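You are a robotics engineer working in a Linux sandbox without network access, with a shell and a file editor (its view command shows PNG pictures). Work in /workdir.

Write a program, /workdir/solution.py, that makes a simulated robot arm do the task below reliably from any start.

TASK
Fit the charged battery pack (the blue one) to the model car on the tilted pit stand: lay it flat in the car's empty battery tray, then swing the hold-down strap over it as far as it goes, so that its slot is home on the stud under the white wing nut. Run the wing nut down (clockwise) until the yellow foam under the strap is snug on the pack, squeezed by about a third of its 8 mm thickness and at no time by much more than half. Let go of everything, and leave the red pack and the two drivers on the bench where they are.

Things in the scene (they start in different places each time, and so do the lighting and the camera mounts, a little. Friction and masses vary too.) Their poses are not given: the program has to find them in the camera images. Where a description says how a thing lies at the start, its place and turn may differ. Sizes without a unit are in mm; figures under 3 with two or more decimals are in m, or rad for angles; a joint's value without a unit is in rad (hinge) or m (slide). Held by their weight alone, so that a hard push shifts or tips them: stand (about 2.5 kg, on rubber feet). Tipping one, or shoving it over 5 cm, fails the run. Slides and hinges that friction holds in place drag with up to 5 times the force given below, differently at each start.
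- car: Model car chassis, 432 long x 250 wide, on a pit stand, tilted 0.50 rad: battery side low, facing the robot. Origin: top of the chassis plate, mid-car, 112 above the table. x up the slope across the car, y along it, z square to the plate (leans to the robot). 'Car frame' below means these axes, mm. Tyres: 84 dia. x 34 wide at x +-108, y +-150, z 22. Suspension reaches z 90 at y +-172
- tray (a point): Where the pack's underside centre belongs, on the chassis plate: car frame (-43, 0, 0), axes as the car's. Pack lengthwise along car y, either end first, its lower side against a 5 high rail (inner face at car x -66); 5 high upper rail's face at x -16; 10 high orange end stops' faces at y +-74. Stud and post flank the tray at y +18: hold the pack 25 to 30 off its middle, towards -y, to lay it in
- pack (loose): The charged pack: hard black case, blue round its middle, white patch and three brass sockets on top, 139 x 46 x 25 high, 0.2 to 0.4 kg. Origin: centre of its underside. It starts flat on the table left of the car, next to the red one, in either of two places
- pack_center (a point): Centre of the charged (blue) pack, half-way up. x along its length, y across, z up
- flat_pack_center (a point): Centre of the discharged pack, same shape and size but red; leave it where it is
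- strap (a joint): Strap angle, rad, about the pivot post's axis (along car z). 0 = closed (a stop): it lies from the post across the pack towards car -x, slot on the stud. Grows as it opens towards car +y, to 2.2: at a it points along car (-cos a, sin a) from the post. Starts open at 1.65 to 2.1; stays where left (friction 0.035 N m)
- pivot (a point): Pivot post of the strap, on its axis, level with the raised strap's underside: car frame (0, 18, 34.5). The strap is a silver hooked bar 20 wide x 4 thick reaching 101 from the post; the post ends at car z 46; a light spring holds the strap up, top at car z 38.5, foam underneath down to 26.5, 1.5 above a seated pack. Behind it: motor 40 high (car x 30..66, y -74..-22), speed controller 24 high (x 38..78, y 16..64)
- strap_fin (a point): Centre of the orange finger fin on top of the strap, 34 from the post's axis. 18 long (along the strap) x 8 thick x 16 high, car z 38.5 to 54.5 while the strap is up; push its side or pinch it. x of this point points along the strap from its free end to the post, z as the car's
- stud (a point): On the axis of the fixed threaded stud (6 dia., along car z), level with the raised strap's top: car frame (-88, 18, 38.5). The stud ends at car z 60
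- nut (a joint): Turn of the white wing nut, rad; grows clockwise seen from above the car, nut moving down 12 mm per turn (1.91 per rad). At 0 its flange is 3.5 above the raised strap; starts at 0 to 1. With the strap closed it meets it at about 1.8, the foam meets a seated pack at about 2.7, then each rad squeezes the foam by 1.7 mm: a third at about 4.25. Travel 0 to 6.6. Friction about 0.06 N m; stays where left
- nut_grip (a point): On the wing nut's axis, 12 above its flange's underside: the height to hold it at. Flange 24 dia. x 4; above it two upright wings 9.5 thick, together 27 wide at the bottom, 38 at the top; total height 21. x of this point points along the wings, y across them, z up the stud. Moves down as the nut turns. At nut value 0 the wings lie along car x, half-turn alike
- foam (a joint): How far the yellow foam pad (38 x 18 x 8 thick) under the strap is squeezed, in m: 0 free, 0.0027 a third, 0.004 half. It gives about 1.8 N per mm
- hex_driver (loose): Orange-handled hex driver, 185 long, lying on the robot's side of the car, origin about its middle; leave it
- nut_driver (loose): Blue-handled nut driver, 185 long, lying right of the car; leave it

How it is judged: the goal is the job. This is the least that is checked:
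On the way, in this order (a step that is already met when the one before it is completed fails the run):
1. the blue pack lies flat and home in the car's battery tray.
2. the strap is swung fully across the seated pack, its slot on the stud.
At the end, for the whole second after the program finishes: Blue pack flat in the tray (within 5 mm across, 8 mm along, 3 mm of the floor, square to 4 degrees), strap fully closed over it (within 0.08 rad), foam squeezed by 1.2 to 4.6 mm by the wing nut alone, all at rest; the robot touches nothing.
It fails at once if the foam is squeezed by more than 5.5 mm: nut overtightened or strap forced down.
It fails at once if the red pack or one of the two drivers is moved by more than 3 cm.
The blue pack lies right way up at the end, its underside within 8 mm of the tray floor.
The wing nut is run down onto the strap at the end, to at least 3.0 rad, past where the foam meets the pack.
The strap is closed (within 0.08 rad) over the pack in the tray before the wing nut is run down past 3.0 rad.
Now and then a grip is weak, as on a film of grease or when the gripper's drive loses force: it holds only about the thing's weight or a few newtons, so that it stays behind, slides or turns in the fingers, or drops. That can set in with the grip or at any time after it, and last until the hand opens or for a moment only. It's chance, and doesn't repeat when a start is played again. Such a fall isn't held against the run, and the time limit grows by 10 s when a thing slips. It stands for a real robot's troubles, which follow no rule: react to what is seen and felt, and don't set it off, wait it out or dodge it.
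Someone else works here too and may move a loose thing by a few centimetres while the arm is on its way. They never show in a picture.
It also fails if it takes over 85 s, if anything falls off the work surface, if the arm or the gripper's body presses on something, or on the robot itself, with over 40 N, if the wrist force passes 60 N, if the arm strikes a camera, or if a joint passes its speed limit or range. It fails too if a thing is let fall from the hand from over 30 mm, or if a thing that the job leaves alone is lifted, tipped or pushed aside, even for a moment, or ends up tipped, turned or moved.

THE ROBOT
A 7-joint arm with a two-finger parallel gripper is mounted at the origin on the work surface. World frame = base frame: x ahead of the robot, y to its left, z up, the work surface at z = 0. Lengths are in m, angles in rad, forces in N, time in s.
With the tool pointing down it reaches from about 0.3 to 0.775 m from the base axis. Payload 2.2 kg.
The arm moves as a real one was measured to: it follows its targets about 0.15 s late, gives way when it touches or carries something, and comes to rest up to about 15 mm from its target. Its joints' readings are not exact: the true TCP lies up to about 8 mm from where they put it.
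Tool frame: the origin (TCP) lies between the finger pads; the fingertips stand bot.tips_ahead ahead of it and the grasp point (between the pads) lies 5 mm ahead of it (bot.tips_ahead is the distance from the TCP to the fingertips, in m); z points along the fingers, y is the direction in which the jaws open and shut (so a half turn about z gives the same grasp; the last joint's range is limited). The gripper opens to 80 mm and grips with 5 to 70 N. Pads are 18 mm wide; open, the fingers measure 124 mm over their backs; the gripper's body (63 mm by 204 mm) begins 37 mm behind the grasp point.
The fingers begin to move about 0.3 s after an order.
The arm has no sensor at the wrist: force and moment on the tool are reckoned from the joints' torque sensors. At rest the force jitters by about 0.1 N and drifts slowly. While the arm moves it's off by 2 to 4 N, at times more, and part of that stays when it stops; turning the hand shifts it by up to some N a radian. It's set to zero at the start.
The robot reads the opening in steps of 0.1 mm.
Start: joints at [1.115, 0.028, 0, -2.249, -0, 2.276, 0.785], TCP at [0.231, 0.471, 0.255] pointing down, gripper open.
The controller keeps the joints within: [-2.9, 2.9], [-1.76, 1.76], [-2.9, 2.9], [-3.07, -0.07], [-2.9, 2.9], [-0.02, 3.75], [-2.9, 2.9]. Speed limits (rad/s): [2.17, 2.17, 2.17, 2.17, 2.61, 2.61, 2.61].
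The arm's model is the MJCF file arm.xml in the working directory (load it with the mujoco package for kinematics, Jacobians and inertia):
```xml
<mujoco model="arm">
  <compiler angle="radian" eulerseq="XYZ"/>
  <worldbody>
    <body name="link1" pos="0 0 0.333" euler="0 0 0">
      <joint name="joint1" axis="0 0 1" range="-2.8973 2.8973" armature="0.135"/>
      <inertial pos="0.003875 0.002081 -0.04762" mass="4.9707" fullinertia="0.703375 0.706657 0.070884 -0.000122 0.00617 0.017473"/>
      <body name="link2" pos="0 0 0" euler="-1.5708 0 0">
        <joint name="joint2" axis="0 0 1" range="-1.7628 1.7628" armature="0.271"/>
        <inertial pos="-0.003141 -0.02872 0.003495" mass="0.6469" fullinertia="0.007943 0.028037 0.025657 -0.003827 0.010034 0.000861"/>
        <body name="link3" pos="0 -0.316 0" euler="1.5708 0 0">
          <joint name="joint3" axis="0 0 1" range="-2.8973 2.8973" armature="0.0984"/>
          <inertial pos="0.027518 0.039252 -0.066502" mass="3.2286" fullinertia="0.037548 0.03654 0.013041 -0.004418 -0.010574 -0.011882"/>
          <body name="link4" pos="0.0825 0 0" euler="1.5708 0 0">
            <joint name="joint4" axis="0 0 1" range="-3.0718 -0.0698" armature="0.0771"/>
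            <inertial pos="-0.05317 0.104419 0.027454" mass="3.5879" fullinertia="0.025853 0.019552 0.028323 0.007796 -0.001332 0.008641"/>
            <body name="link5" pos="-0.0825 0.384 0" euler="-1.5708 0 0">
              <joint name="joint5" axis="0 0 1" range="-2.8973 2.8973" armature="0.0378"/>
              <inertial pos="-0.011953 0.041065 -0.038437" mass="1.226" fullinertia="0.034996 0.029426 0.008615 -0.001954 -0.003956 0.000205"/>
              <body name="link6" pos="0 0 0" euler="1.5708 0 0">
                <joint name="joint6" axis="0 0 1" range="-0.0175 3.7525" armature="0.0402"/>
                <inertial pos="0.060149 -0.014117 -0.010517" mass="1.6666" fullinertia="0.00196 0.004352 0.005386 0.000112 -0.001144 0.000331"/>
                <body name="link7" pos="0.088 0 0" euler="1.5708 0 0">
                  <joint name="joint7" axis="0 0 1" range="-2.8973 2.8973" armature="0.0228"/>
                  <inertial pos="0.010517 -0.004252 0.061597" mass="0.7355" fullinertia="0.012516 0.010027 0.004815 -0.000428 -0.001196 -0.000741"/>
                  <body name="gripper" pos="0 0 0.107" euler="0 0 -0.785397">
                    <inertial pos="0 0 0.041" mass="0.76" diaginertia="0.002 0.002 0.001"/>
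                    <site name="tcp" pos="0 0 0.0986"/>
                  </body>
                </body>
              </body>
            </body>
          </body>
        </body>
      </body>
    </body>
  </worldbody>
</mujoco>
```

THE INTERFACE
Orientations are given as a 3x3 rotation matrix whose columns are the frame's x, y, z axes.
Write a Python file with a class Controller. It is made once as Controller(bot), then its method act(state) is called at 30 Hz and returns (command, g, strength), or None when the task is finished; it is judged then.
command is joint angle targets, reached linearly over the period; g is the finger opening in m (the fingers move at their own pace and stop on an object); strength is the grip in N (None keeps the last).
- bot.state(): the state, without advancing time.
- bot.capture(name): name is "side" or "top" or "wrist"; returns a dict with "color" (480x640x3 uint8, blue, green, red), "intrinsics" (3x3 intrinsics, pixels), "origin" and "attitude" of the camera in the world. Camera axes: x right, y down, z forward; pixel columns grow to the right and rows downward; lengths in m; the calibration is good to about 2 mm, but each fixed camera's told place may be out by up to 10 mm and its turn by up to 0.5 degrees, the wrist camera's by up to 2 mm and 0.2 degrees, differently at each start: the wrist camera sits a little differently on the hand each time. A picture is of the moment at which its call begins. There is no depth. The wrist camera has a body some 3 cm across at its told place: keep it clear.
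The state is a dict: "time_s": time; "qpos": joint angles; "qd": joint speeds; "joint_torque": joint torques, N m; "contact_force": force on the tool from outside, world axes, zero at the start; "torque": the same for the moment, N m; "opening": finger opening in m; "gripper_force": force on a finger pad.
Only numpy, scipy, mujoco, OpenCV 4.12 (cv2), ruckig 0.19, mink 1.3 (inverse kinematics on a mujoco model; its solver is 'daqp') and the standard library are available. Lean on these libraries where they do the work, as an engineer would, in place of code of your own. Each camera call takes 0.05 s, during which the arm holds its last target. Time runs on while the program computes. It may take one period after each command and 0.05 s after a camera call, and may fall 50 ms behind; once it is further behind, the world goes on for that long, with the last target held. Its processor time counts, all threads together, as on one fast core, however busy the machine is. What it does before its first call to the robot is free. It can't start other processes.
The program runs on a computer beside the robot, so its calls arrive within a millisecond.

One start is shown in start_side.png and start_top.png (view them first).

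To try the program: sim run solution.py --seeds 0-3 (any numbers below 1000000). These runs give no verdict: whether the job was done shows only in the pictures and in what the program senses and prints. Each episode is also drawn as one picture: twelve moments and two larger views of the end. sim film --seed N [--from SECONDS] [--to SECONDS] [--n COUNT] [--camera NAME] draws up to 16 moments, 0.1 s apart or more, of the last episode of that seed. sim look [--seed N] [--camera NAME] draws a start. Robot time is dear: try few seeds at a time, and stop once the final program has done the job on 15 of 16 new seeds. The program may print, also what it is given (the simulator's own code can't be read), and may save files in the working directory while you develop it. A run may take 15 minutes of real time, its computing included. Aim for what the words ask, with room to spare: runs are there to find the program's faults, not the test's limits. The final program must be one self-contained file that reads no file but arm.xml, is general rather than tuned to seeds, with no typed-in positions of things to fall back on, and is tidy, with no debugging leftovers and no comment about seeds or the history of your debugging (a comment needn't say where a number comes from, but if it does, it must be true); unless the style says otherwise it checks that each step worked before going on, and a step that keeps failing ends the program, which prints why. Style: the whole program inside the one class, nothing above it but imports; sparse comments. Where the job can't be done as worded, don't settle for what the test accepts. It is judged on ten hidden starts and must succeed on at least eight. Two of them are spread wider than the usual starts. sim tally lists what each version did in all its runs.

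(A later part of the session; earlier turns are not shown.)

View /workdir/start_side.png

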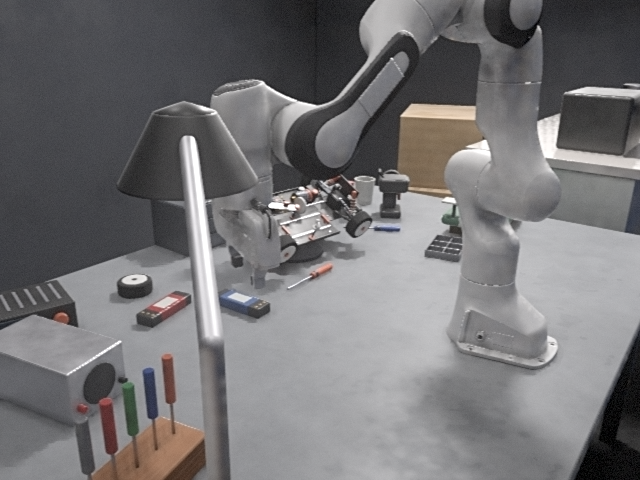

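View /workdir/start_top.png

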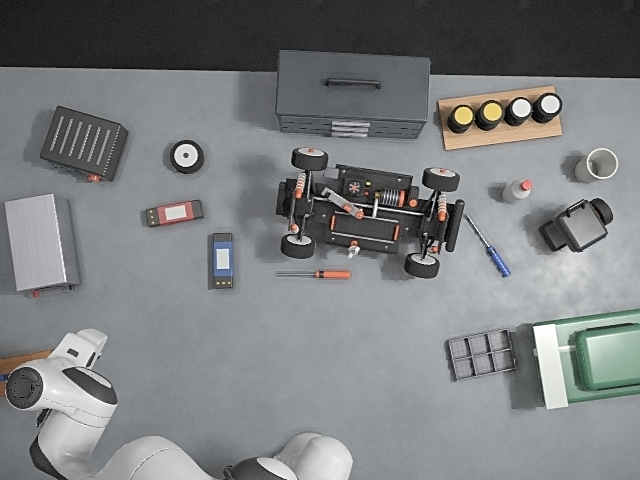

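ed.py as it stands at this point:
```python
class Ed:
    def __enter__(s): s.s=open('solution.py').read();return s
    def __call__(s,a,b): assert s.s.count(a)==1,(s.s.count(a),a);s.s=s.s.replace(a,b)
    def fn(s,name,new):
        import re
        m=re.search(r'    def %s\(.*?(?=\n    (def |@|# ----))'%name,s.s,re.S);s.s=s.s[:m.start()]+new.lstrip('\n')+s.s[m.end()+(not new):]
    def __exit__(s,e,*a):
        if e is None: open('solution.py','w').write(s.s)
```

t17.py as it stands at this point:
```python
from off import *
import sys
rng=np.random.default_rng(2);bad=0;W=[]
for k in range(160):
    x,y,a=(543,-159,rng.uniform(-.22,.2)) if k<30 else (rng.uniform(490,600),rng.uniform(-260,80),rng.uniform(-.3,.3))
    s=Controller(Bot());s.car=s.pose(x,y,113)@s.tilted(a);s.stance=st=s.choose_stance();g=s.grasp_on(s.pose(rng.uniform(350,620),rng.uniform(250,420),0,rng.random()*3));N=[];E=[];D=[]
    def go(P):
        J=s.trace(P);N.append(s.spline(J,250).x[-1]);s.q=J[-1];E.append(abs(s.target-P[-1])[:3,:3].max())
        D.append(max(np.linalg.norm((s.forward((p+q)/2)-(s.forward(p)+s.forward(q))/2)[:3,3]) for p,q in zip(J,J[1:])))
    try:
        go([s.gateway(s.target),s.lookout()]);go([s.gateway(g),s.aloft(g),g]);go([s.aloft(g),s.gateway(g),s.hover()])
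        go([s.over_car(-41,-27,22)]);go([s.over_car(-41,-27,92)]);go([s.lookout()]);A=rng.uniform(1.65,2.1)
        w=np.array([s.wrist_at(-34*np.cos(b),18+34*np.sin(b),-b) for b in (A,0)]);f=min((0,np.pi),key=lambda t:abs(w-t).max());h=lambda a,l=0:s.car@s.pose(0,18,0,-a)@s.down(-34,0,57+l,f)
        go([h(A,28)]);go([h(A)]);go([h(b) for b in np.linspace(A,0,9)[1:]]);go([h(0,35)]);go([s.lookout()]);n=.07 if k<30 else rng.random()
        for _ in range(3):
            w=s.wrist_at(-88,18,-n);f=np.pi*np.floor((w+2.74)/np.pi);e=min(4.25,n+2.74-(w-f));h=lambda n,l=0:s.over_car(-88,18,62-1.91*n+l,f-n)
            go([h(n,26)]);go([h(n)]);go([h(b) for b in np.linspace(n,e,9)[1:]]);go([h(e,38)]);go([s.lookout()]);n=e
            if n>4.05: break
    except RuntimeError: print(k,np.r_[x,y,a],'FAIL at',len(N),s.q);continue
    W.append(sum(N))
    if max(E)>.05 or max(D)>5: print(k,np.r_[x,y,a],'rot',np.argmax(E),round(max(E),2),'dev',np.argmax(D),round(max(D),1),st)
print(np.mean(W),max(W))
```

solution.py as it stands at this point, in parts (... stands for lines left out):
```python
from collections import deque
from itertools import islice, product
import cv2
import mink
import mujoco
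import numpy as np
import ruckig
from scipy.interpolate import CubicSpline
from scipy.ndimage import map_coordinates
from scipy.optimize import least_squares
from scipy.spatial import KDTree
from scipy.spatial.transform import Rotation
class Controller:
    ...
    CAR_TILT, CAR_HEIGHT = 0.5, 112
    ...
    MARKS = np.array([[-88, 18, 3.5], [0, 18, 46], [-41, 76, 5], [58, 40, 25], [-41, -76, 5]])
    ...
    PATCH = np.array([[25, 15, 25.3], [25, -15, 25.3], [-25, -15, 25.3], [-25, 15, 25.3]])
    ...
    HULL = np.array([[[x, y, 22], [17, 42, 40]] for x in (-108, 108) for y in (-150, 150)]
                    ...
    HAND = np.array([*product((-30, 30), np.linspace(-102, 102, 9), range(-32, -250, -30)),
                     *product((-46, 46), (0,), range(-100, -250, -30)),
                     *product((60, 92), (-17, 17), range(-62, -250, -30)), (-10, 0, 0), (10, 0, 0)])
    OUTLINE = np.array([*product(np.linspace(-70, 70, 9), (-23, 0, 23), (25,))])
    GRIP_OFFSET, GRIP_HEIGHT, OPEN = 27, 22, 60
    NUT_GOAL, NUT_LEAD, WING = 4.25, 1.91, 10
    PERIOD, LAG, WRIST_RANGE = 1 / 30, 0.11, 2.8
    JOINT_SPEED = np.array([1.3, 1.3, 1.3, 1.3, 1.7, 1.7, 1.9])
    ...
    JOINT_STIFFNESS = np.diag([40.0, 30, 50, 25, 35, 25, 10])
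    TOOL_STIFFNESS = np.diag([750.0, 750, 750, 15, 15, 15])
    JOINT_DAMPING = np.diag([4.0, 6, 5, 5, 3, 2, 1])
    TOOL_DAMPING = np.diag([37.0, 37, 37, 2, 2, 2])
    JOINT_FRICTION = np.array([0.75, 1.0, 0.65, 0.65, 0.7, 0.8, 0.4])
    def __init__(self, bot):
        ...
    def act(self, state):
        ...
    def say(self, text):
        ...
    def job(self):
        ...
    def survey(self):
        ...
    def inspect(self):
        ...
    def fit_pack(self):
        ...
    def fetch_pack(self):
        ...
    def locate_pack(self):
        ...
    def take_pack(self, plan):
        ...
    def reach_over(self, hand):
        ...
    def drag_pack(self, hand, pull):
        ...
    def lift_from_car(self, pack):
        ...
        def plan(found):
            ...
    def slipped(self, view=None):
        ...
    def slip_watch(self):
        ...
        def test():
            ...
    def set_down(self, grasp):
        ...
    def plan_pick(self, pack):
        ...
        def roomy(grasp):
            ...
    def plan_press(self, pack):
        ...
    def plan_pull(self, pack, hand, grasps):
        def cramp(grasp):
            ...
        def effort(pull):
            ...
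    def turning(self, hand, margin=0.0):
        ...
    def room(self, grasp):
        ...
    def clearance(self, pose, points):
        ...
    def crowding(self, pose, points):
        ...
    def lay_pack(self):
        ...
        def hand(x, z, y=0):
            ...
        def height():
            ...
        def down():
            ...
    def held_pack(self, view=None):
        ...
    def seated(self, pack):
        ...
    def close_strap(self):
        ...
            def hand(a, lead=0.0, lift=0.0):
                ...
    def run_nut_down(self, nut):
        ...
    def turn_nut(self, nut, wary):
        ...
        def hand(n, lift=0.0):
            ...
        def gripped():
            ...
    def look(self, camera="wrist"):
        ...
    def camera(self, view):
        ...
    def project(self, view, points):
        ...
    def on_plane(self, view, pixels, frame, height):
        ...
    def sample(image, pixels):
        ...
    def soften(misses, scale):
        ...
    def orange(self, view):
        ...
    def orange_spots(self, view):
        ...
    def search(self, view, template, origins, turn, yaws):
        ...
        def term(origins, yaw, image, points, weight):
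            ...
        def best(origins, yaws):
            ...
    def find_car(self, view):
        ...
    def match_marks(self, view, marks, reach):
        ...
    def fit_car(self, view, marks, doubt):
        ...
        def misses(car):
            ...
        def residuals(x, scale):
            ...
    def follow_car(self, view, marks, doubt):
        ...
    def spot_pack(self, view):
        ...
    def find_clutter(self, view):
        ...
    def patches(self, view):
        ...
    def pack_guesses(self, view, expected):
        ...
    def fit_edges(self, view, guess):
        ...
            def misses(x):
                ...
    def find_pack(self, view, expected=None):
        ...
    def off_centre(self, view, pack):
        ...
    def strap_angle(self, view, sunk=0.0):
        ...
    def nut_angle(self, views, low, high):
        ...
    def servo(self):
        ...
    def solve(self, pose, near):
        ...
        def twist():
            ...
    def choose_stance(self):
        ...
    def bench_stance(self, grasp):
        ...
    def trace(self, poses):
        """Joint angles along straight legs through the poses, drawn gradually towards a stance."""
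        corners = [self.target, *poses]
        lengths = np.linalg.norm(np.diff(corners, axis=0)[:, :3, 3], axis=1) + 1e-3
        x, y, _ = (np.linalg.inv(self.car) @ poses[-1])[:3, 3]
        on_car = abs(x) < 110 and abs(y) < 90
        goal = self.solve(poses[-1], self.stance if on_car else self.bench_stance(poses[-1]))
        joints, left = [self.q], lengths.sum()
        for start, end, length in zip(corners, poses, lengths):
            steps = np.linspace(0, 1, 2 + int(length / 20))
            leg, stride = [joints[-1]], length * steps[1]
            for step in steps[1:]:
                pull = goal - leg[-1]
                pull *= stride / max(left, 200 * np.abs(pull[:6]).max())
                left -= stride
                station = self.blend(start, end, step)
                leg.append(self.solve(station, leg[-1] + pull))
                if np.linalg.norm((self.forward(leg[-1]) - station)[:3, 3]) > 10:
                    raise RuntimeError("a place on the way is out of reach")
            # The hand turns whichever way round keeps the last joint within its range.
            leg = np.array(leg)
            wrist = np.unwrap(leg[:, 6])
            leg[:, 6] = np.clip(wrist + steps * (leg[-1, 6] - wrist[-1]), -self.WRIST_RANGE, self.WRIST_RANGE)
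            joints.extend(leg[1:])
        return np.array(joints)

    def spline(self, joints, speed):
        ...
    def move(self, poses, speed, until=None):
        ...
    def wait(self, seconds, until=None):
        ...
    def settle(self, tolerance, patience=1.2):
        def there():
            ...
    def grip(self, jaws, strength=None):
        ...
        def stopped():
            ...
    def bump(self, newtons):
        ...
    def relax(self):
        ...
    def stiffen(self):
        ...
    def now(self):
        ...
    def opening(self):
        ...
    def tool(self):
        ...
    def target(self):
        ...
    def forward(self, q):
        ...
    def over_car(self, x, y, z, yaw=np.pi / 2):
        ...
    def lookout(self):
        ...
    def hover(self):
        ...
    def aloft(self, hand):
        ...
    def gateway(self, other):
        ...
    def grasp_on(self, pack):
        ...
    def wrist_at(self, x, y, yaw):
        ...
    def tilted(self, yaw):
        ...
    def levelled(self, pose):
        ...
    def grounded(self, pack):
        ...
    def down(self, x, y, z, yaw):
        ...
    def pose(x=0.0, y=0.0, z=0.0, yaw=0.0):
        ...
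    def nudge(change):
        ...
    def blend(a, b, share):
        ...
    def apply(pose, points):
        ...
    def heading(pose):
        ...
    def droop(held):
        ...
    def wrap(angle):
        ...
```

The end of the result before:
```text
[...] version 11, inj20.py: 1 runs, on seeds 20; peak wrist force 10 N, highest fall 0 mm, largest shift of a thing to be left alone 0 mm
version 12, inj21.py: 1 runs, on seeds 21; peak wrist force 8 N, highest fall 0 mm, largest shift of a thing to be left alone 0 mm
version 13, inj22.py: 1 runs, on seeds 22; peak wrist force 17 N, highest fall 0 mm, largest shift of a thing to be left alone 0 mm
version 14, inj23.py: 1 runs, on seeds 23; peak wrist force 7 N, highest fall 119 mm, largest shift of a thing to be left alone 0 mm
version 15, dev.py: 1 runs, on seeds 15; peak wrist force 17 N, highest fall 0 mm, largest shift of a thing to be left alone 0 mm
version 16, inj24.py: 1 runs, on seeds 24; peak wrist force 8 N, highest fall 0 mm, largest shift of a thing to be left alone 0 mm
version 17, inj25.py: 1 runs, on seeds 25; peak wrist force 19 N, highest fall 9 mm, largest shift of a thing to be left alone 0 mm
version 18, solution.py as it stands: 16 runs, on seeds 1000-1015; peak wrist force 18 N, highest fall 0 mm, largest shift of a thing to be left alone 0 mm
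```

```bash
cd /workdir && sed -n 323,500p solution.py; time python t17.py; grep -n -A14 "seed 1011" final.log | head -50
```

```text
                    + 15 * max(0, 20 - min(self.clearance(step @ hand, self.HAND) for step in steps[::3]))
                    + 15 * max(0, abs(np.hypot(*(pull @ pack)[:2, 3]) - 560) - 200))

        ways = product((25, 45, 65, 90, 120, 150), np.arange(20) * np.pi / 10)
        return min((self.pose(length * np.cos(way), length * np.sin(way)) for length, way in ways), key=effort)

    def turning(self, hand, margin=0.0):
        """How far the last joint has to turn for a pose on the bench; infinite if it cannot."""
        wrist = self.bench_stance(hand)[6]
        return abs(wrist - self.q[6]) if abs(wrist) < 2.7 - margin else np.inf

    def room(self, grasp):
        """The clearance of the hand and the lifted pack from the car, and the crowding of the fingers."""
        lifted = [self.OUTLINE[::2] + [self.GRIP_OFFSET, 0, -z] for z in range(25, 250, 45)]
        fingers = [*product((-9, 9), (-42, -30, 30, 42), (0,))]
        return self.clearance(grasp, np.vstack([self.HAND, *lifted])), self.crowding(grasp, fingers)

    def clearance(self, pose, points):
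        """The least distance from the car of points given in a frame; negative inside it."""
        beyond = np.abs(self.apply(np.linalg.inv(self.car) @ pose, points)[:, None] - self.HULL[:, 0]) - self.HULL[:, 1]
        return np.min(np.linalg.norm(np.maximum(beyond, 0), axis=2) + np.minimum(beyond.max(2), 0))

    def crowding(self, pose, points):
        """How far points given in a frame reach into a 15 mm margin around the things on the bench."""
        return max(0, 15 - self.clutter.query(self.apply(pose, points)[:, :2])[0].min())

    def lay_pack(self):
        """Lowers the pack between the rails, slides it against the lower one and lets go."""
        def hand(x, z, y=0):
            return self.car @ self.pose(x, y, z, np.pi / 2) @ np.linalg.inv(held)

        def height():
            return (np.linalg.inv(self.car) @ self.tool @ held)[2, 3]

        def down():
            return height() < 2.5

        held = self.held
        yield from self.move([hand(-41, 70), hand(-41, 16)], 110, self.bump(15))
        yield from self.settle(1.5)
        view = self.look()
        if self.opening < 40:
            self.say("the pack has dropped")
            return
        if self.slipped(view):
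            self.say("the pack droops; letting the tray level it")
            pivot = self.nudge(np.array([0, 0, 5, 0, self.droop(self.held), 0])) @ self.pose(z=-5)
            self.held, self.strength = pivot @ self.held, 15
        held = self.held
        self.follow_car(view, self.MARKS[:2], 1.5)
        yield from self.move([hand(-41, 12)], 30, self.bump(10))
        yield from self.settle(0.8, 0.6)
        touch = self.bump(9)
        if not (yield from self.move([hand(-41, -2)], 22, touch)):
            yield from self.wait(0.3, touch)
        for x, y in ((-43.5, 3), (-38.5, -3), (-41, 0)):
            if not down():
                self.say("the pack rests on the tray's rim; feeling for the floor")
                yield from self.move([hand(x, height() - 2, y)], 15, down)
                yield from self.wait(0.4, down)
        yield from self.move([hand(-43.5, height() - 1)], 20)
        yield from self.wait(0.2)
        self.relax()
        yield from self.grip(self.OPEN)
        self.stiffen()

    def held_pack(self, view=None):
        """The pack's pose in the tool frame, or None if it is not seen between the fingers."""
        pack = self.find_pack(view or self.look(), self.tool @ self.held)
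        if pack is None or abs(self.opening - 46) > 3:
            return None
        seen = np.linalg.inv(self.tool) @ pack
        x, y, z = self.apply(seen, [0, 0, 25])
        if abs(y) > 5 or z > 70:
            return None
        # The jaws centre and square the pack, so any sideways offset seen is the camera's own.
        self.mount[1] -= y
        self.held = self.nudge(np.array([x, 0, z, 0, -self.droop(seen), 0])) @ self.down(0, 0, 25, 0)
        return self.held

    def seated(self, pack):
        if pack is None:
            return False
        local = np.linalg.inv(self.car) @ pack
        off = self.apply(local, [0, 0, 25]) - [-43, 0, 25]
        tilt = np.hypot(*local[:2, 2])
        self.say(f"pack lies {off.round(1)} mm from home, tilted {tilt:.2f} rad")
        return bool(np.all(np.abs(off) < [4.5, 6, 3.5])) and tilt < 0.06 and abs(local[0, 0]) < 0.05

    def close_strap(self):
        angle = self.strap_angle((yield from self.inspect()))
        for attempt in range(3):
            def hand(a, lead=0.0, lift=0.0):
                strap = self.car @ self.pose(0, 18, 0, -a)
                return strap @ self.down(-34, -lead, 43.5 + self.tips + lift, facing)

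            wrists = np.array([self.wrist_at(-34 * np.cos(a), 18 + 34 * np.sin(a), -a) for a in (angle, 0)])
            facing = min((0, np.pi), key=lambda turn: np.abs(wrists - turn).max())
            self.jaws = 24
            yield from self.move([hand(angle, lift=28)], 250)
            yield from self.settle(2)
            if not (yield from self.move([hand(angle)], 70, self.bump(12))):
                yield from self.grip(12, 30)
                arc = [hand(a, 2) for a in np.linspace(angle, 0, 9)[1:]]
                if not (yield from self.move(arc, 40, self.bump(18))):
                    home = self.bump(6)
                    yield from self.move([hand(0, 9)], 10, home)
                    yield from self.wait(0.4, home)
            self.stiffen()
            yield from self.grip(26)
            angle = self.strap_angle((yield from self.inspect()))
            self.say(f"strap at {angle:.3f} rad")
            if angle < (0.05 if attempt else 0.028):
                return
        raise RuntimeError("the strap does not close")

    def run_nut_down(self, nut):
        gripped = True
        for _ in range(5):
            gripped, felt = yield from self.turn_nut(nut, wary=not gripped)
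            view = yield from self.inspect()
            seen = self.nut_angle([view], max(felt - 0.8, nut - 0.4), felt + 0.3)
            self.say(f"nut at {felt:.2f} rad by the hand, {seen:.2f} rad in the picture")
            # Jaws shut flat on the wings fix the angle more surely than a picture does.
            nut = felt if gripped else seen
            if gripped and abs(nut - self.NUT_GOAL) < 0.2:
                strap = self.strap_angle(view, sunk=self.NUT_LEAD * nut - 3.5)
                if strap > 0.07:
                    raise RuntimeError("the strap has come open under the nut")
                return
        raise RuntimeError("the wing nut does not run down")

    def turn_nut(self, nut, wary):
        """One stroke towards the goal; returns whether the wings stayed gripped and the hand's nut angle."""
        def hand(n, lift=0.0):
            flange_top = 46 - self.NUT_LEAD * n
            return self.over_car(-88, 18, flange_top + clearance + self.tips + lift, facing - n)

        def gripped():
            return abs(self.opening - self.WING) < 2.5

        reach = self.WRIST_RANGE - 0.06
        wrist = self.wrist_at(-88, 18, -nut)
        facing = np.pi * np.floor((wrist + reach) / np.pi)
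        end = min(self.NUT_GOAL, nut + reach - (wrist - facing))
        self.jaws, clearance = (30, 4) if wary else (19, 2.5)
        yield from self.move([hand(nut, 26)], 250)
        yield from self.settle(1.5)
        blocked = yield from self.move([hand(nut)], 50, self.bump(12))
        if not blocked:
            yield from self.settle(0.8, 0.4)
            self.relax()
            yield from self.grip(0, 70)
        if gripped():
            jam = self.bump(28)
            turn = [hand(n) for n in np.linspace(nut, end, 9)[1:]]
            yield from self.move(turn, 3, lambda: jam() or not gripped())
            yield from self.wait(0.3)
            middle = (nut + end) / 2
            nut = middle + self.wrap(facing - self.heading(np.linalg.inv(self.car) @ self.tool) - middle)
        kept = gripped()
        yield from self.grip(22)
        self.stiffen()
        return kept, nut

    # ---- Vision

    def look(self, camera="wrist"):
        tool = self.forward(self.bot.state()["qpos"])
        shot = self.bot.capture(camera)
        pose = np.eye(4)
        pose[:3, :3], pose[:3, 3] = shot["attitude"], 1000 * np.asarray(shot["origin"])
        carrier = tool[:3, :3] if camera == "wrist" else None
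        bgr = cv2.split(cv2.GaussianBlur(shot["color"], (0, 0), 0.8).astype(np.float32))
        return {"bgr": bgr, "K": np.asarray(shot["intrinsics"]), "pose": pose, "carrier": carrier}

    def camera(self, view):
        error = self.top_error if view["carrier"] is None else view["carrier"] @ self.mount
5 [ 543.   -159.      0.17] rot 14 0.09 dev 19 1.0 [-1.52  0.45  0.91 -2.54 -0.96  3.18 -0.71]
11 [ 543.   -159.      0.19] rot 14 0.09 dev 19 1.0 [-1.57  0.49  0.95 -2.52 -1.04  3.14 -0.68]
16 [ 543.  -159.    -0.2] rot 15 0.02 dev 15 12.9 [-0.41  0.21  0.   -2.67 -0.41  3.39 -0.57]
18 [ 543.   -159.      0.19] rot 14 0.09 dev 19 1.0 [-1.58  0.5   0.96 -2.52 -1.03  3.14 -0.69]
22 [ 543.   -159.     -0.19] rot 3 0.0 dev 15 5.8 [-1.58  0.49  1.06 -2.46 -1.78  2.94  0.47]
24 [ 543.   -159.     -0.18] rot 7 0.05 dev 11 5.0 [-1.58  0.5   1.05 -2.46 -1.78  2.94  0.46]
26 [ 543.   -159.      0.19] rot 14 0.09 dev 19 1.0 [-1.57  0.49  0.96 -2.52 -1.04  3.14 -0.68]
34 [ 502.29 -193.44   -0.26] rot 9 0.0 dev 9 8.6 [-0.5   0.16 -0.02 -2.75 -0.46  3.42 -0.56]
37 [509.98  11.66   0.07] rot 4 0.0 dev 11 13.0 [-1.38  0.34  1.14 -2.58 -2.    3.01  0.79]
40 [ 508.56 -138.13   -0.25] rot 4 0.0 dev 3 5.5 [-0.11  0.14 -0.21 -2.8  -0.2   3.44 -0.64]
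46 [ 518.32 -110.71   -0.17] FAIL at 11 [-2.48  0.16  2.05 -2.73 -1.33  3.14  0.24]
47 [538.78 -18.79  -0.09] rot 9 0.0 dev 9 5.1 [ 1.37  0.47 -1.15 -2.53  1.87  2.92 -2.16]
48 [ 540.88 -179.51   -0.2 ] rot 7 0.14 dev 3 3.7 [-1.6   0.5   1.04 -2.44 -1.76  2.95  0.41]
60 [550.12  62.93   0.22] FAIL at 15 [-0.44  0.04  0.47 -2.89 -0.28  3.42  1.99]
64 [506.32  54.15   0.09] rot 10 0.0 dev 11 6.7 [-1.23  0.28  1.11 -2.58 -2.01  3.02  0.91]
65 [492.56 -30.43   0.04] rot 15 0.33 dev 11 7.1 [ 1.51  0.35 -1.37 -2.66  1.96  2.88 -2.49]
74 [ 500.58 -111.67    0.1 ] rot 13 0.06 dev 7 1.7 [-0.5   0.2  -0.09 -2.65 -1.29  3.49 -0.14]
81 [ 513.26 -172.38    0.16] rot 14 0.12 dev 19 1.4 [-1.67  0.45  0.98 -2.6  -1.02  3.18 -0.71]
88 [494.92   7.34   0.1 ] rot 14 0.11 dev 2 1.6 [ 1.59  0.36 -1.36 -2.65  1.96  2.88 -2.47]
92 [516.25  44.42   0.02] rot 14 0.17 dev 14 2.1 [-1.36  0.39  1.24 -2.59 -1.92  2.89  0.82]
93 [506.06 -66.35   0.02] rot 9 0.0 dev 9 15.6 [-0.27  0.12 -0.06 -2.82 -0.57  3.46 -0.54]
94 [ 501.05 -182.76   -0.21] rot 7 0.0 dev 9 5.7 [-0.52  0.16 -0.02 -2.74 -0.6   3.43 -0.5 ]
98 [ 501.11 -210.23    0.04] rot 14 0.13 dev 9 1.3 [-1.64  0.39  0.9  -2.61 -0.97  3.23 -0.68]
99 [ 491.5  -228.14    0.23] rot 14 0.1 dev 0 1.8 [-1.96  0.63  1.14 -2.56 -0.92  3.01 -1.07]
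100 [ 515.4  -188.2    -0.16] rot 0 0.0 dev 15 5.5 [-1.73  0.5   1.09 -2.49 -1.79  2.99  0.33]
109 [509.17 -19.89   0.02] rot 6 0.0 dev 11 21.0 [-1.46  0.34  1.15 -2.58 -2.    3.01  0.77]
113 [539.74  38.61   0.08] FAIL at 10 [-2.43 -0.01  2.63 -2.78  0.35  3.29 -2.6 ]
114 [535.6   16.65   0.02] rot 20 0.0 dev 16 5.3 [ 0.06  0.15 -0.02 -2.78  0.03  3.43 -0.79]
115 [ 490.2  -201.67    0.01] rot 14 0.15 dev 9 2.3 [-1.58  0.32  0.83 -2.66 -0.96  3.3  -0.62]
116 [546.27  73.76   0.13] FAIL at 10 [ 0.99  0.04 -0.82 -2.76 -0.07  3.28 -2.25]
117 [ 529.62 -104.69   -0.02] rot 3 0.07 dev 15 19.7 [-0.5   0.18  0.09 -2.71 -0.68  3.42 -0.48]
129 [533.64  60.31  -0.05] rot 11 0.11 dev 3 1.0 [-0.09  0.16  0.05 -2.48 -1.92  3.13  1.14]
136 [569.15  35.5    0.08] FAIL at 6 [ 2.37  0.03 -2.16 -2.73  0.58  3.22 -1.23]
137 [511.75  12.7    0.  ] rot 14 0.08 dev 5 2.3 [-1.29  0.28  1.09 -2.57 -2.    3.02  0.91]
139 [514.04 -22.7    0.17] rot 7 0.0 dev 15 6.6 [-0.35  0.15  0.02 -2.76 -0.82  3.45 -0.44]
141 [527.55 -52.87  -0.1 ] rot 15 0.0 dev 11 5.1 [-0.1   0.14  0.   -2.8  -0.    3.44 -0.79]
144 [ 507.36 -242.89    0.14] rot 14 0.08 dev 0 0.9 [-1.86  0.59  1.07 -2.52 -0.96  3.05 -0.92]
146 [519.95 -89.91   0.13] rot 14 0.19 dev 19 5.3 [-1.03  0.22  0.55 -2.71 -0.83  3.38 -0.57]
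154 [ 491.85 -174.01   -0.02] rot 14 0.25 dev 9 1.1 [-1.27  0.22  0.61 -2.71 -0.89  3.38 -0.56]
19.14539299258651 25.889359507290795
93:seed 1011: ran (47.69 s, 0.33 s of it while the program computed)
94-  peaks (forces smoothed over 0.04 s; joint_speed as a share of its limit): {'wrist_N': 10.78, 'joint_speed': 0.78}; upsets: ['pack was moved 32 mm at 6.1 s']
95-  printed:
96-      4.3 s  car at [ 543. -159.  114.] mm, nut at 0.07 rad
97-     23.0 s  pack lies [ 0.3 -0.5  1.4] mm from home, tilted 0.01 rad
98-     35.1 s  strap at 0.005 rad
99-     46.4 s  giving up: a place on the way is out of reach
100-seed 1012: ran (45.04 s, 0.28 s of it while the program computed)
101-  peaks (forces smoothed over 0.04 s; joint_speed as a share of its limit): {'wrist_N': 9.61, 'joint_speed': 0.77}
102-  printed:
103-      3.8 s  car at [ 526. -156.  113.] mm, nut at 0.43 rad
104-     21.5 s  pack lies [ 0.2 -0.2  2.2] mm from home, tilted 0.01 rad
105-     33.0 s  strap at 0.003 rad
106-     43.7 s  nut at 4.24 rad by the hand, 4.24 rad in the picture
107-     43.7 s  done
--
146:seed 1011 drawn, picture: /workdir/pics/film_58_1011.png
147-seed 1012 drawn, picture: /workdir/pics/film_58_1012.png
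148-seed 1013 drawn, picture: /workdir/pics/film_58_1013.png
149-seed 1014 drawn, picture: /workdir/pics/film_58_1014.png
150-seed 1015 drawn, picture: /workdir/pics/film_58_1015.png
151-16 run

real	0m33.884s
user	0m34.272s
sys	0m0.107s
```

```bash
cd /workdir && python - <<'E'
from ed import Ed
with Ed() as r:
    r("""        for _ in range(30):
            untwisted""","""        stride, last = 0.3, np.zeros(7)
        for _ in range(40):
            untwisted""")
    r("""            self.arm.integrate_inplace(step, min(1.0, 0.3 / (size + 1e-9)))
            if size < 3e-3:
                break
""","""            if step @ last < 0:  # overshooting, as happens near a singularity
                stride /= 2
            self.arm.integrate_inplace(step, min(1.0, stride / (size + 1e-9)))
            if size < 3e-3:
                break
            last = step
""")
E
time python t17.py | awk '{print}' | cut -c1-90
```

```text
5 [ 543.   -159.      0.17] rot 14 0.09 dev 19 1.0 [-1.52  0.45  0.91 -2.54 -0.96  3.18 -0
11 [ 543.   -159.      0.19] rot 14 0.09 dev 19 1.0 [-1.57  0.49  0.95 -2.52 -1.04  3.14 -
16 [ 543.  -159.    -0.2] rot 7 0.0 dev 15 8.9 [-0.41  0.21  0.   -2.67 -0.41  3.39 -0.57]
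18 [ 543.   -159.      0.19] rot 14 0.09 dev 19 1.0 [-1.58  0.5   0.96 -2.52 -1.03  3.14 -
22 [ 543.   -159.     -0.19] rot 3 0.01 dev 15 5.8 [-1.58  0.49  1.06 -2.46 -1.78  2.94  0
24 [ 543.   -159.     -0.18] rot 7 0.05 dev 11 5.0 [-1.58  0.5   1.05 -2.46 -1.78  2.94  0
26 [ 543.   -159.      0.19] rot 14 0.09 dev 19 1.0 [-1.57  0.49  0.96 -2.52 -1.04  3.14 -
34 [ 502.29 -193.44   -0.26] rot 15 0.02 dev 9 7.9 [-0.5   0.16 -0.02 -2.75 -0.46  3.42 -0
40 [ 508.56 -138.13   -0.25] rot 4 0.0 dev 3 5.5 [-0.11  0.14 -0.21 -2.8  -0.2   3.44 -0.6
46 [ 518.32 -110.71   -0.17] rot 15 0.01 dev 3 6.6 [-0.04  0.15 -0.27 -2.79 -0.35  3.44 -0
47 [538.78 -18.79  -0.09] rot 9 0.0 dev 9 5.1 [ 1.37  0.47 -1.15 -2.53  1.87  2.92 -2.16]
48 [ 540.88 -179.51   -0.2 ] rot 7 0.05 dev 0 5.5 [-0.46  0.23 -0.05 -2.62 -0.72  3.38 -0.
60 [550.12  62.93   0.22] rot 3 0.03 dev 15 7.7 [-0.02  0.19 -0.02 -2.7  -0.5   3.4  -0.52
64 [506.32  54.15   0.09] rot 14 0.05 dev 11 5.4 [-1.42  0.42  1.28 -2.61 -1.95  2.89  0.7
65 [492.56 -30.43   0.04] rot 15 0.33 dev 11 7.1 [ 1.51  0.35 -1.37 -2.66  1.96  2.88 -2.4
74 [ 500.58 -111.67    0.1 ] rot 13 0.06 dev 7 1.7 [-0.5   0.2  -0.09 -2.65 -1.29  3.49 -0
81 [ 513.26 -172.38    0.16] rot 14 0.12 dev 19 1.4 [-1.67  0.45  0.98 -2.6  -1.02  3.18 -
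88 [494.92   7.34   0.1 ] rot 14 0.11 dev 2 1.6 [ 1.59  0.36 -1.36 -2.65  1.96  2.88 -2.47
92 [516.25  44.42   0.02] rot 10 0.0 dev 11 6.5 [-1.13  0.25  1.01 -2.56 -1.97  3.02  0.95
93 [506.06 -66.35   0.02] rot 7 0.0 dev 9 13.0 [-0.27  0.12 -0.06 -2.82 -0.57  3.46 -0.54]
94 [ 501.05 -182.76   -0.21] rot 7 0.0 dev 9 5.7 [-0.52  0.16 -0.02 -2.74 -0.6   3.43 -0.5
98 [ 501.11 -210.23    0.04] rot 14 0.13 dev 9 1.3 [-1.64  0.39  0.9  -2.61 -0.97  3.23 -0
99 [ 491.5  -228.14    0.23] rot 14 0.1 dev 0 1.8 [-1.96  0.63  1.14 -2.56 -0.92  3.01 -1.
100 [ 515.4  -188.2    -0.16] rot 0 0.0 dev 15 5.5 [-1.73  0.5   1.09 -2.49 -1.79  2.99  0
109 [509.17 -19.89   0.02] rot 6 0.0 dev 11 24.5 [-1.46  0.34  1.15 -2.58 -2.    3.01  0.7
113 [539.74  38.61   0.08] rot 10 0.01 dev 3 7.1 [ 0.09  0.16 -0.04 -2.76 -0.06  3.42 -0.7
115 [508.87 -84.17  -0.12] rot 14 0.06 dev 9 7.1 [-1.52  0.33  1.11 -2.56 -1.99  3.02  0.7
121 [ 544.46 -109.71    0.29] rot 14 0.09 dev 19 1.2 [-1.53  0.49  0.98 -2.55 -1.02  3.15 
128 [ 539.85 -184.67   -0.2 ] rot 7 0.09 dev 3 3.8 [-1.61  0.5   1.03 -2.44 -1.75  2.96  0
135 [ 523.65 -187.6    -0.22] rot 0 0.0 dev 11 5.8 [-1.68  0.5   1.08 -2.48 -1.8   2.95  0
136 [559.66  65.09   0.19] rot 7 0.16 dev 15 13.1 [ 0.03  0.2  -0.03 -2.68 -0.4   3.39 -0.
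144 [495.41  52.73   0.03] rot 4 0.0 dev 9 8.3 [-1.46  0.38  1.34 -2.64 -1.96  2.88  0.86]
147 [ 540.04 -197.02   -0.11] rot 7 0.06 dev 11 3.2 [-1.6   0.51  0.97 -2.43 -1.64  3.03  
150 [570.01 -14.29   0.07] rot 5 0.0 dev 15 5.6 [-0.43  0.22  0.39 -2.67  0.08  3.37 -1.01
153 [571.56 -83.83  -0.17] rot 2 0.0 dev 2 7.6 [ 0.09  0.23 -0.31 -2.64 -0.37  3.37 -0.43]
158 [ 505.08 -130.41   -0.24] rot 10 0.0 dev 11 10.1 [-1.54  0.31  1.05 -2.55 -1.97  3.02 
19.21993268255566 25.896072563641507

real	0m36.389s
user	0m36.853s
sys	0m0.112s
```

```bash
cd /workdir && python - <<'E'
from ed import Ed
with Ed() as r:
    r("""            joints.extend(leg[1:])
        return np.array(joints)
""","""            for q in leg[1:]:
                joints.extend([*self.bridge(joints[-1], q), q])
        return np.array(joints)

    def bridge(self, first, second):
        \"\"\"Joint angles between two that lie far apart, so that the tool does not bow out on the way.\"\"\"
        start, end = self.forward(first), self.forward(second)
        for share in np.linspace(0, 1, 2 + int(np.abs(second - first)[:6].max() / 0.25))[1:-1]:
            near = first + share * (second - first)
            q = self.solve(self.blend(start, end, share), near)
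            q[6] = np.clip(near[6] + self.wrap(q[6] - near[6]), -self.WRIST_RANGE, self.WRIST_RANGE)
            yield q
""")
E
sed -i 's/max(E)>.05 or max(D)>5/max(E)>.15 or max(D)>3.5/; s/range(160)/range(500)/' t17.py
time python t17.py | cut -c1-110
```

```text
40 [ 508.56 -138.13   -0.25] rot 4 0.0 dev 3 4.3 [-0.11  0.14 -0.21 -2.8  -0.2   3.44 -0.64]
64 [506.32  54.15   0.09] rot 14 0.05 dev 10 4.8 [-1.42  0.42  1.28 -2.61 -1.95  2.89  0.77]
65 [492.56 -30.43   0.04] rot 15 0.33 dev 3 2.6 [ 1.51  0.35 -1.37 -2.66  1.96  2.88 -2.49]
93 [506.06 -66.35   0.02] rot 7 0.0 dev 11 3.5 [-0.27  0.12 -0.06 -2.82 -0.57  3.46 -0.54]
109 [509.17 -19.89   0.02] rot 6 0.0 dev 11 5.4 [-1.46  0.34  1.15 -2.58 -2.    3.01  0.77]
115 [508.87 -84.17  -0.12] rot 14 0.06 dev 10 3.9 [-1.52  0.33  1.11 -2.56 -1.99  3.02  0.79]
128 [ 539.85 -184.67   -0.2 ] rot 7 0.09 dev 3 3.8 [-1.61  0.5   1.03 -2.44 -1.75  2.96  0.4 ]
135 [ 523.65 -187.6    -0.22] rot 0 0.0 dev 15 3.9 [-1.68  0.5   1.08 -2.48 -1.8   2.95  0.44]
136 [559.66  65.09   0.19] rot 7 0.16 dev 15 2.0 [ 0.03  0.2  -0.03 -2.68 -0.4   3.39 -0.56]
144 [495.41  52.73   0.03] rot 4 0.0 dev 9 4.0 [-1.46  0.38  1.34 -2.64 -1.96  2.88  0.86]
154 [521.98 -71.86  -0.19] rot 0 0.0 dev 16 3.8 [ 1.32  0.46 -1.2  -2.56  1.9   2.91 -2.19]
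160 [580.24  19.62   0.11] rot 14 0.22 dev 11 1.7 [-0.29  0.23  0.31 -2.64  0.08  3.36 -0.98]
171 [540.45 -49.98   0.29] rot 14 0.16 dev 14 1.4 [-1.22  0.32  0.81 -2.65 -0.83  3.29 -0.71]
178 [555.5    7.13   0.11] rot 3 0.05 dev 11 3.6 [-0.1   0.19 -0.03 -2.69 -0.48  3.4  -0.53]
180 [501.93  64.8    0.13] rot 14 0.08 dev 10 4.3 [-1.26  0.3   1.15 -2.59 -2.02  3.01  0.88]
184 [544.3   36.74   0.06] rot 4 0.0 dev 3 3.8 [ 0.29  0.17 -0.27 -2.75 -0.22  3.42 -0.59]
186 [512.15  38.14  -0.06] rot 14 0.32 dev 5 3.7 [-1.35  0.33  1.25 -2.6  -1.9   2.88  0.92]
191 [ 520.28 -103.05   -0.21] rot 9 0.15 dev 11 3.1 [-0.15  0.14 -0.02 -2.8   0.05  3.44 -0.8 ]
198 [ 563.55 -143.34   -0.17] rot 14 0.25 dev 14 2.0 [-0.57  0.24  0.32 -2.64  0.09  3.36 -0.99]
207 [ 540.82 -130.64   -0.25] rot 15 0.0 dev 3 4.1 [ 0.01  0.19 -0.3  -2.71 -0.26  3.4  -0.54]
227 [565.14  62.14   0.09] rot 2 0.0 dev 3 21.4 [ 0.4   0.22 -0.37 -2.66 -0.39  3.39 -0.41]
236 [556.88  65.62   0.11] rot 2 0.0 dev 3 8.2 [ 0.35  0.2  -0.29 -2.7  -0.28  3.4  -0.52]
245 [ 531.25 -146.36   -0.28] rot 15 0.0 dev 3 4.3 [-0.06  0.18 -0.25 -2.73 -0.2   3.41 -0.6 ]
249 [546.77  63.36   0.12] rot 5 0.0 dev 14 4.0 [ 0.29  0.18 -0.23 -2.73 -0.25  3.41 -0.58]
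252 [ 516.37 -132.35   -0.13] rot 14 0.02 dev 6 4.6 [-1.7   0.49  1.17 -2.54 -1.87  2.94  0.5 ]
272 [515.52  23.91  -0.07] rot 11 0.0 dev 5 4.5 [-1.38  0.35  1.24 -2.6  -1.91  2.88  0.89]
277 [570.84  -2.68  -0.17] rot 4 0.0 dev 11 3.7 [ 0.74  0.29 -0.82 -2.62 -0.63  3.36  0.03]
306 [ 568.7  -155.03   -0.17] rot 14 0.2 dev 14 1.6 [-0.65  0.26  0.4  -2.61  0.21  3.35 -1.12]
313 [542.71  -2.91   0.02] rot 5 0.0 dev 6 4.3 [ 0.13  0.17 -0.22 -2.75 -0.29  3.42 -0.58]
325 [ 547.54 -111.63   -0.11] rot 7 0.08 dev 15 3.8 [-0.31  0.2  -0.03 -2.69 -0.44  3.4  -0.54]
330 [566.68 -59.26  -0.05] rot 15 0.0 dev 15 4.3 [-0.14  0.21 -0.05 -2.66 -0.33  3.38 -0.58]
362 [ 531.   -173.75   -0.18] rot 3 0.0 dev 15 3.6 [-1.65  0.5   1.07 -2.47 -1.79  2.96  0.41]
382 [ 508.   -210.23   -0.09] rot 14 0.29 dev 14 1.9 [-1.28  0.26  0.64 -2.67 -0.64  3.34 -0.73]
385 [ 513.42 -105.78    0.06] rot 14 0.18 dev 20 1.1 [-0.97  0.19  0.5  -2.75 -0.69  3.4  -0.62]
396 [515.85 -83.41  -0.04] rot 6 0.0 dev 11 4.0 [-0.14  0.14 -0.21 -2.78 -0.59  3.45 -0.48]
405 [507.74 -22.65   0.03] rot 6 0.0 dev 14 8.2 [ 0.15  0.11 -0.33 -2.85 -0.42  3.47 -0.56]
420 [531.78  16.25  -0.03] FAIL at 15 [ 1.29  0.01 -1.04 -2.93  0.44  3.44  1.72]
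445 [522.06 -50.48  -0.14] rot 14 0.27 dev 19 2.3 [-1.52  0.4   1.21 -2.57 -1.91  2.89  0.78]
448 [501.08  -6.34  -0.16] rot 4 0.0 dev 11 3.9 [-1.25  0.18  1.07 -2.61 -1.98  3.01  1.1 ]
464 [508.88  26.44  -0.07] rot 14 0.23 dev 8 3.2 [-1.4   0.34  1.27 -2.61 -1.92  2.88  0.92]
491 [497.54 -24.35   0.06] rot 11 0.0 dev 14 4.8 [-0.    0.1  -0.21 -2.87 -0.45  3.48 -0.59]
18.941572709728796 28.011336291910773

real	1m50.633s
user	1m51.033s
sys	0m0.124s
```

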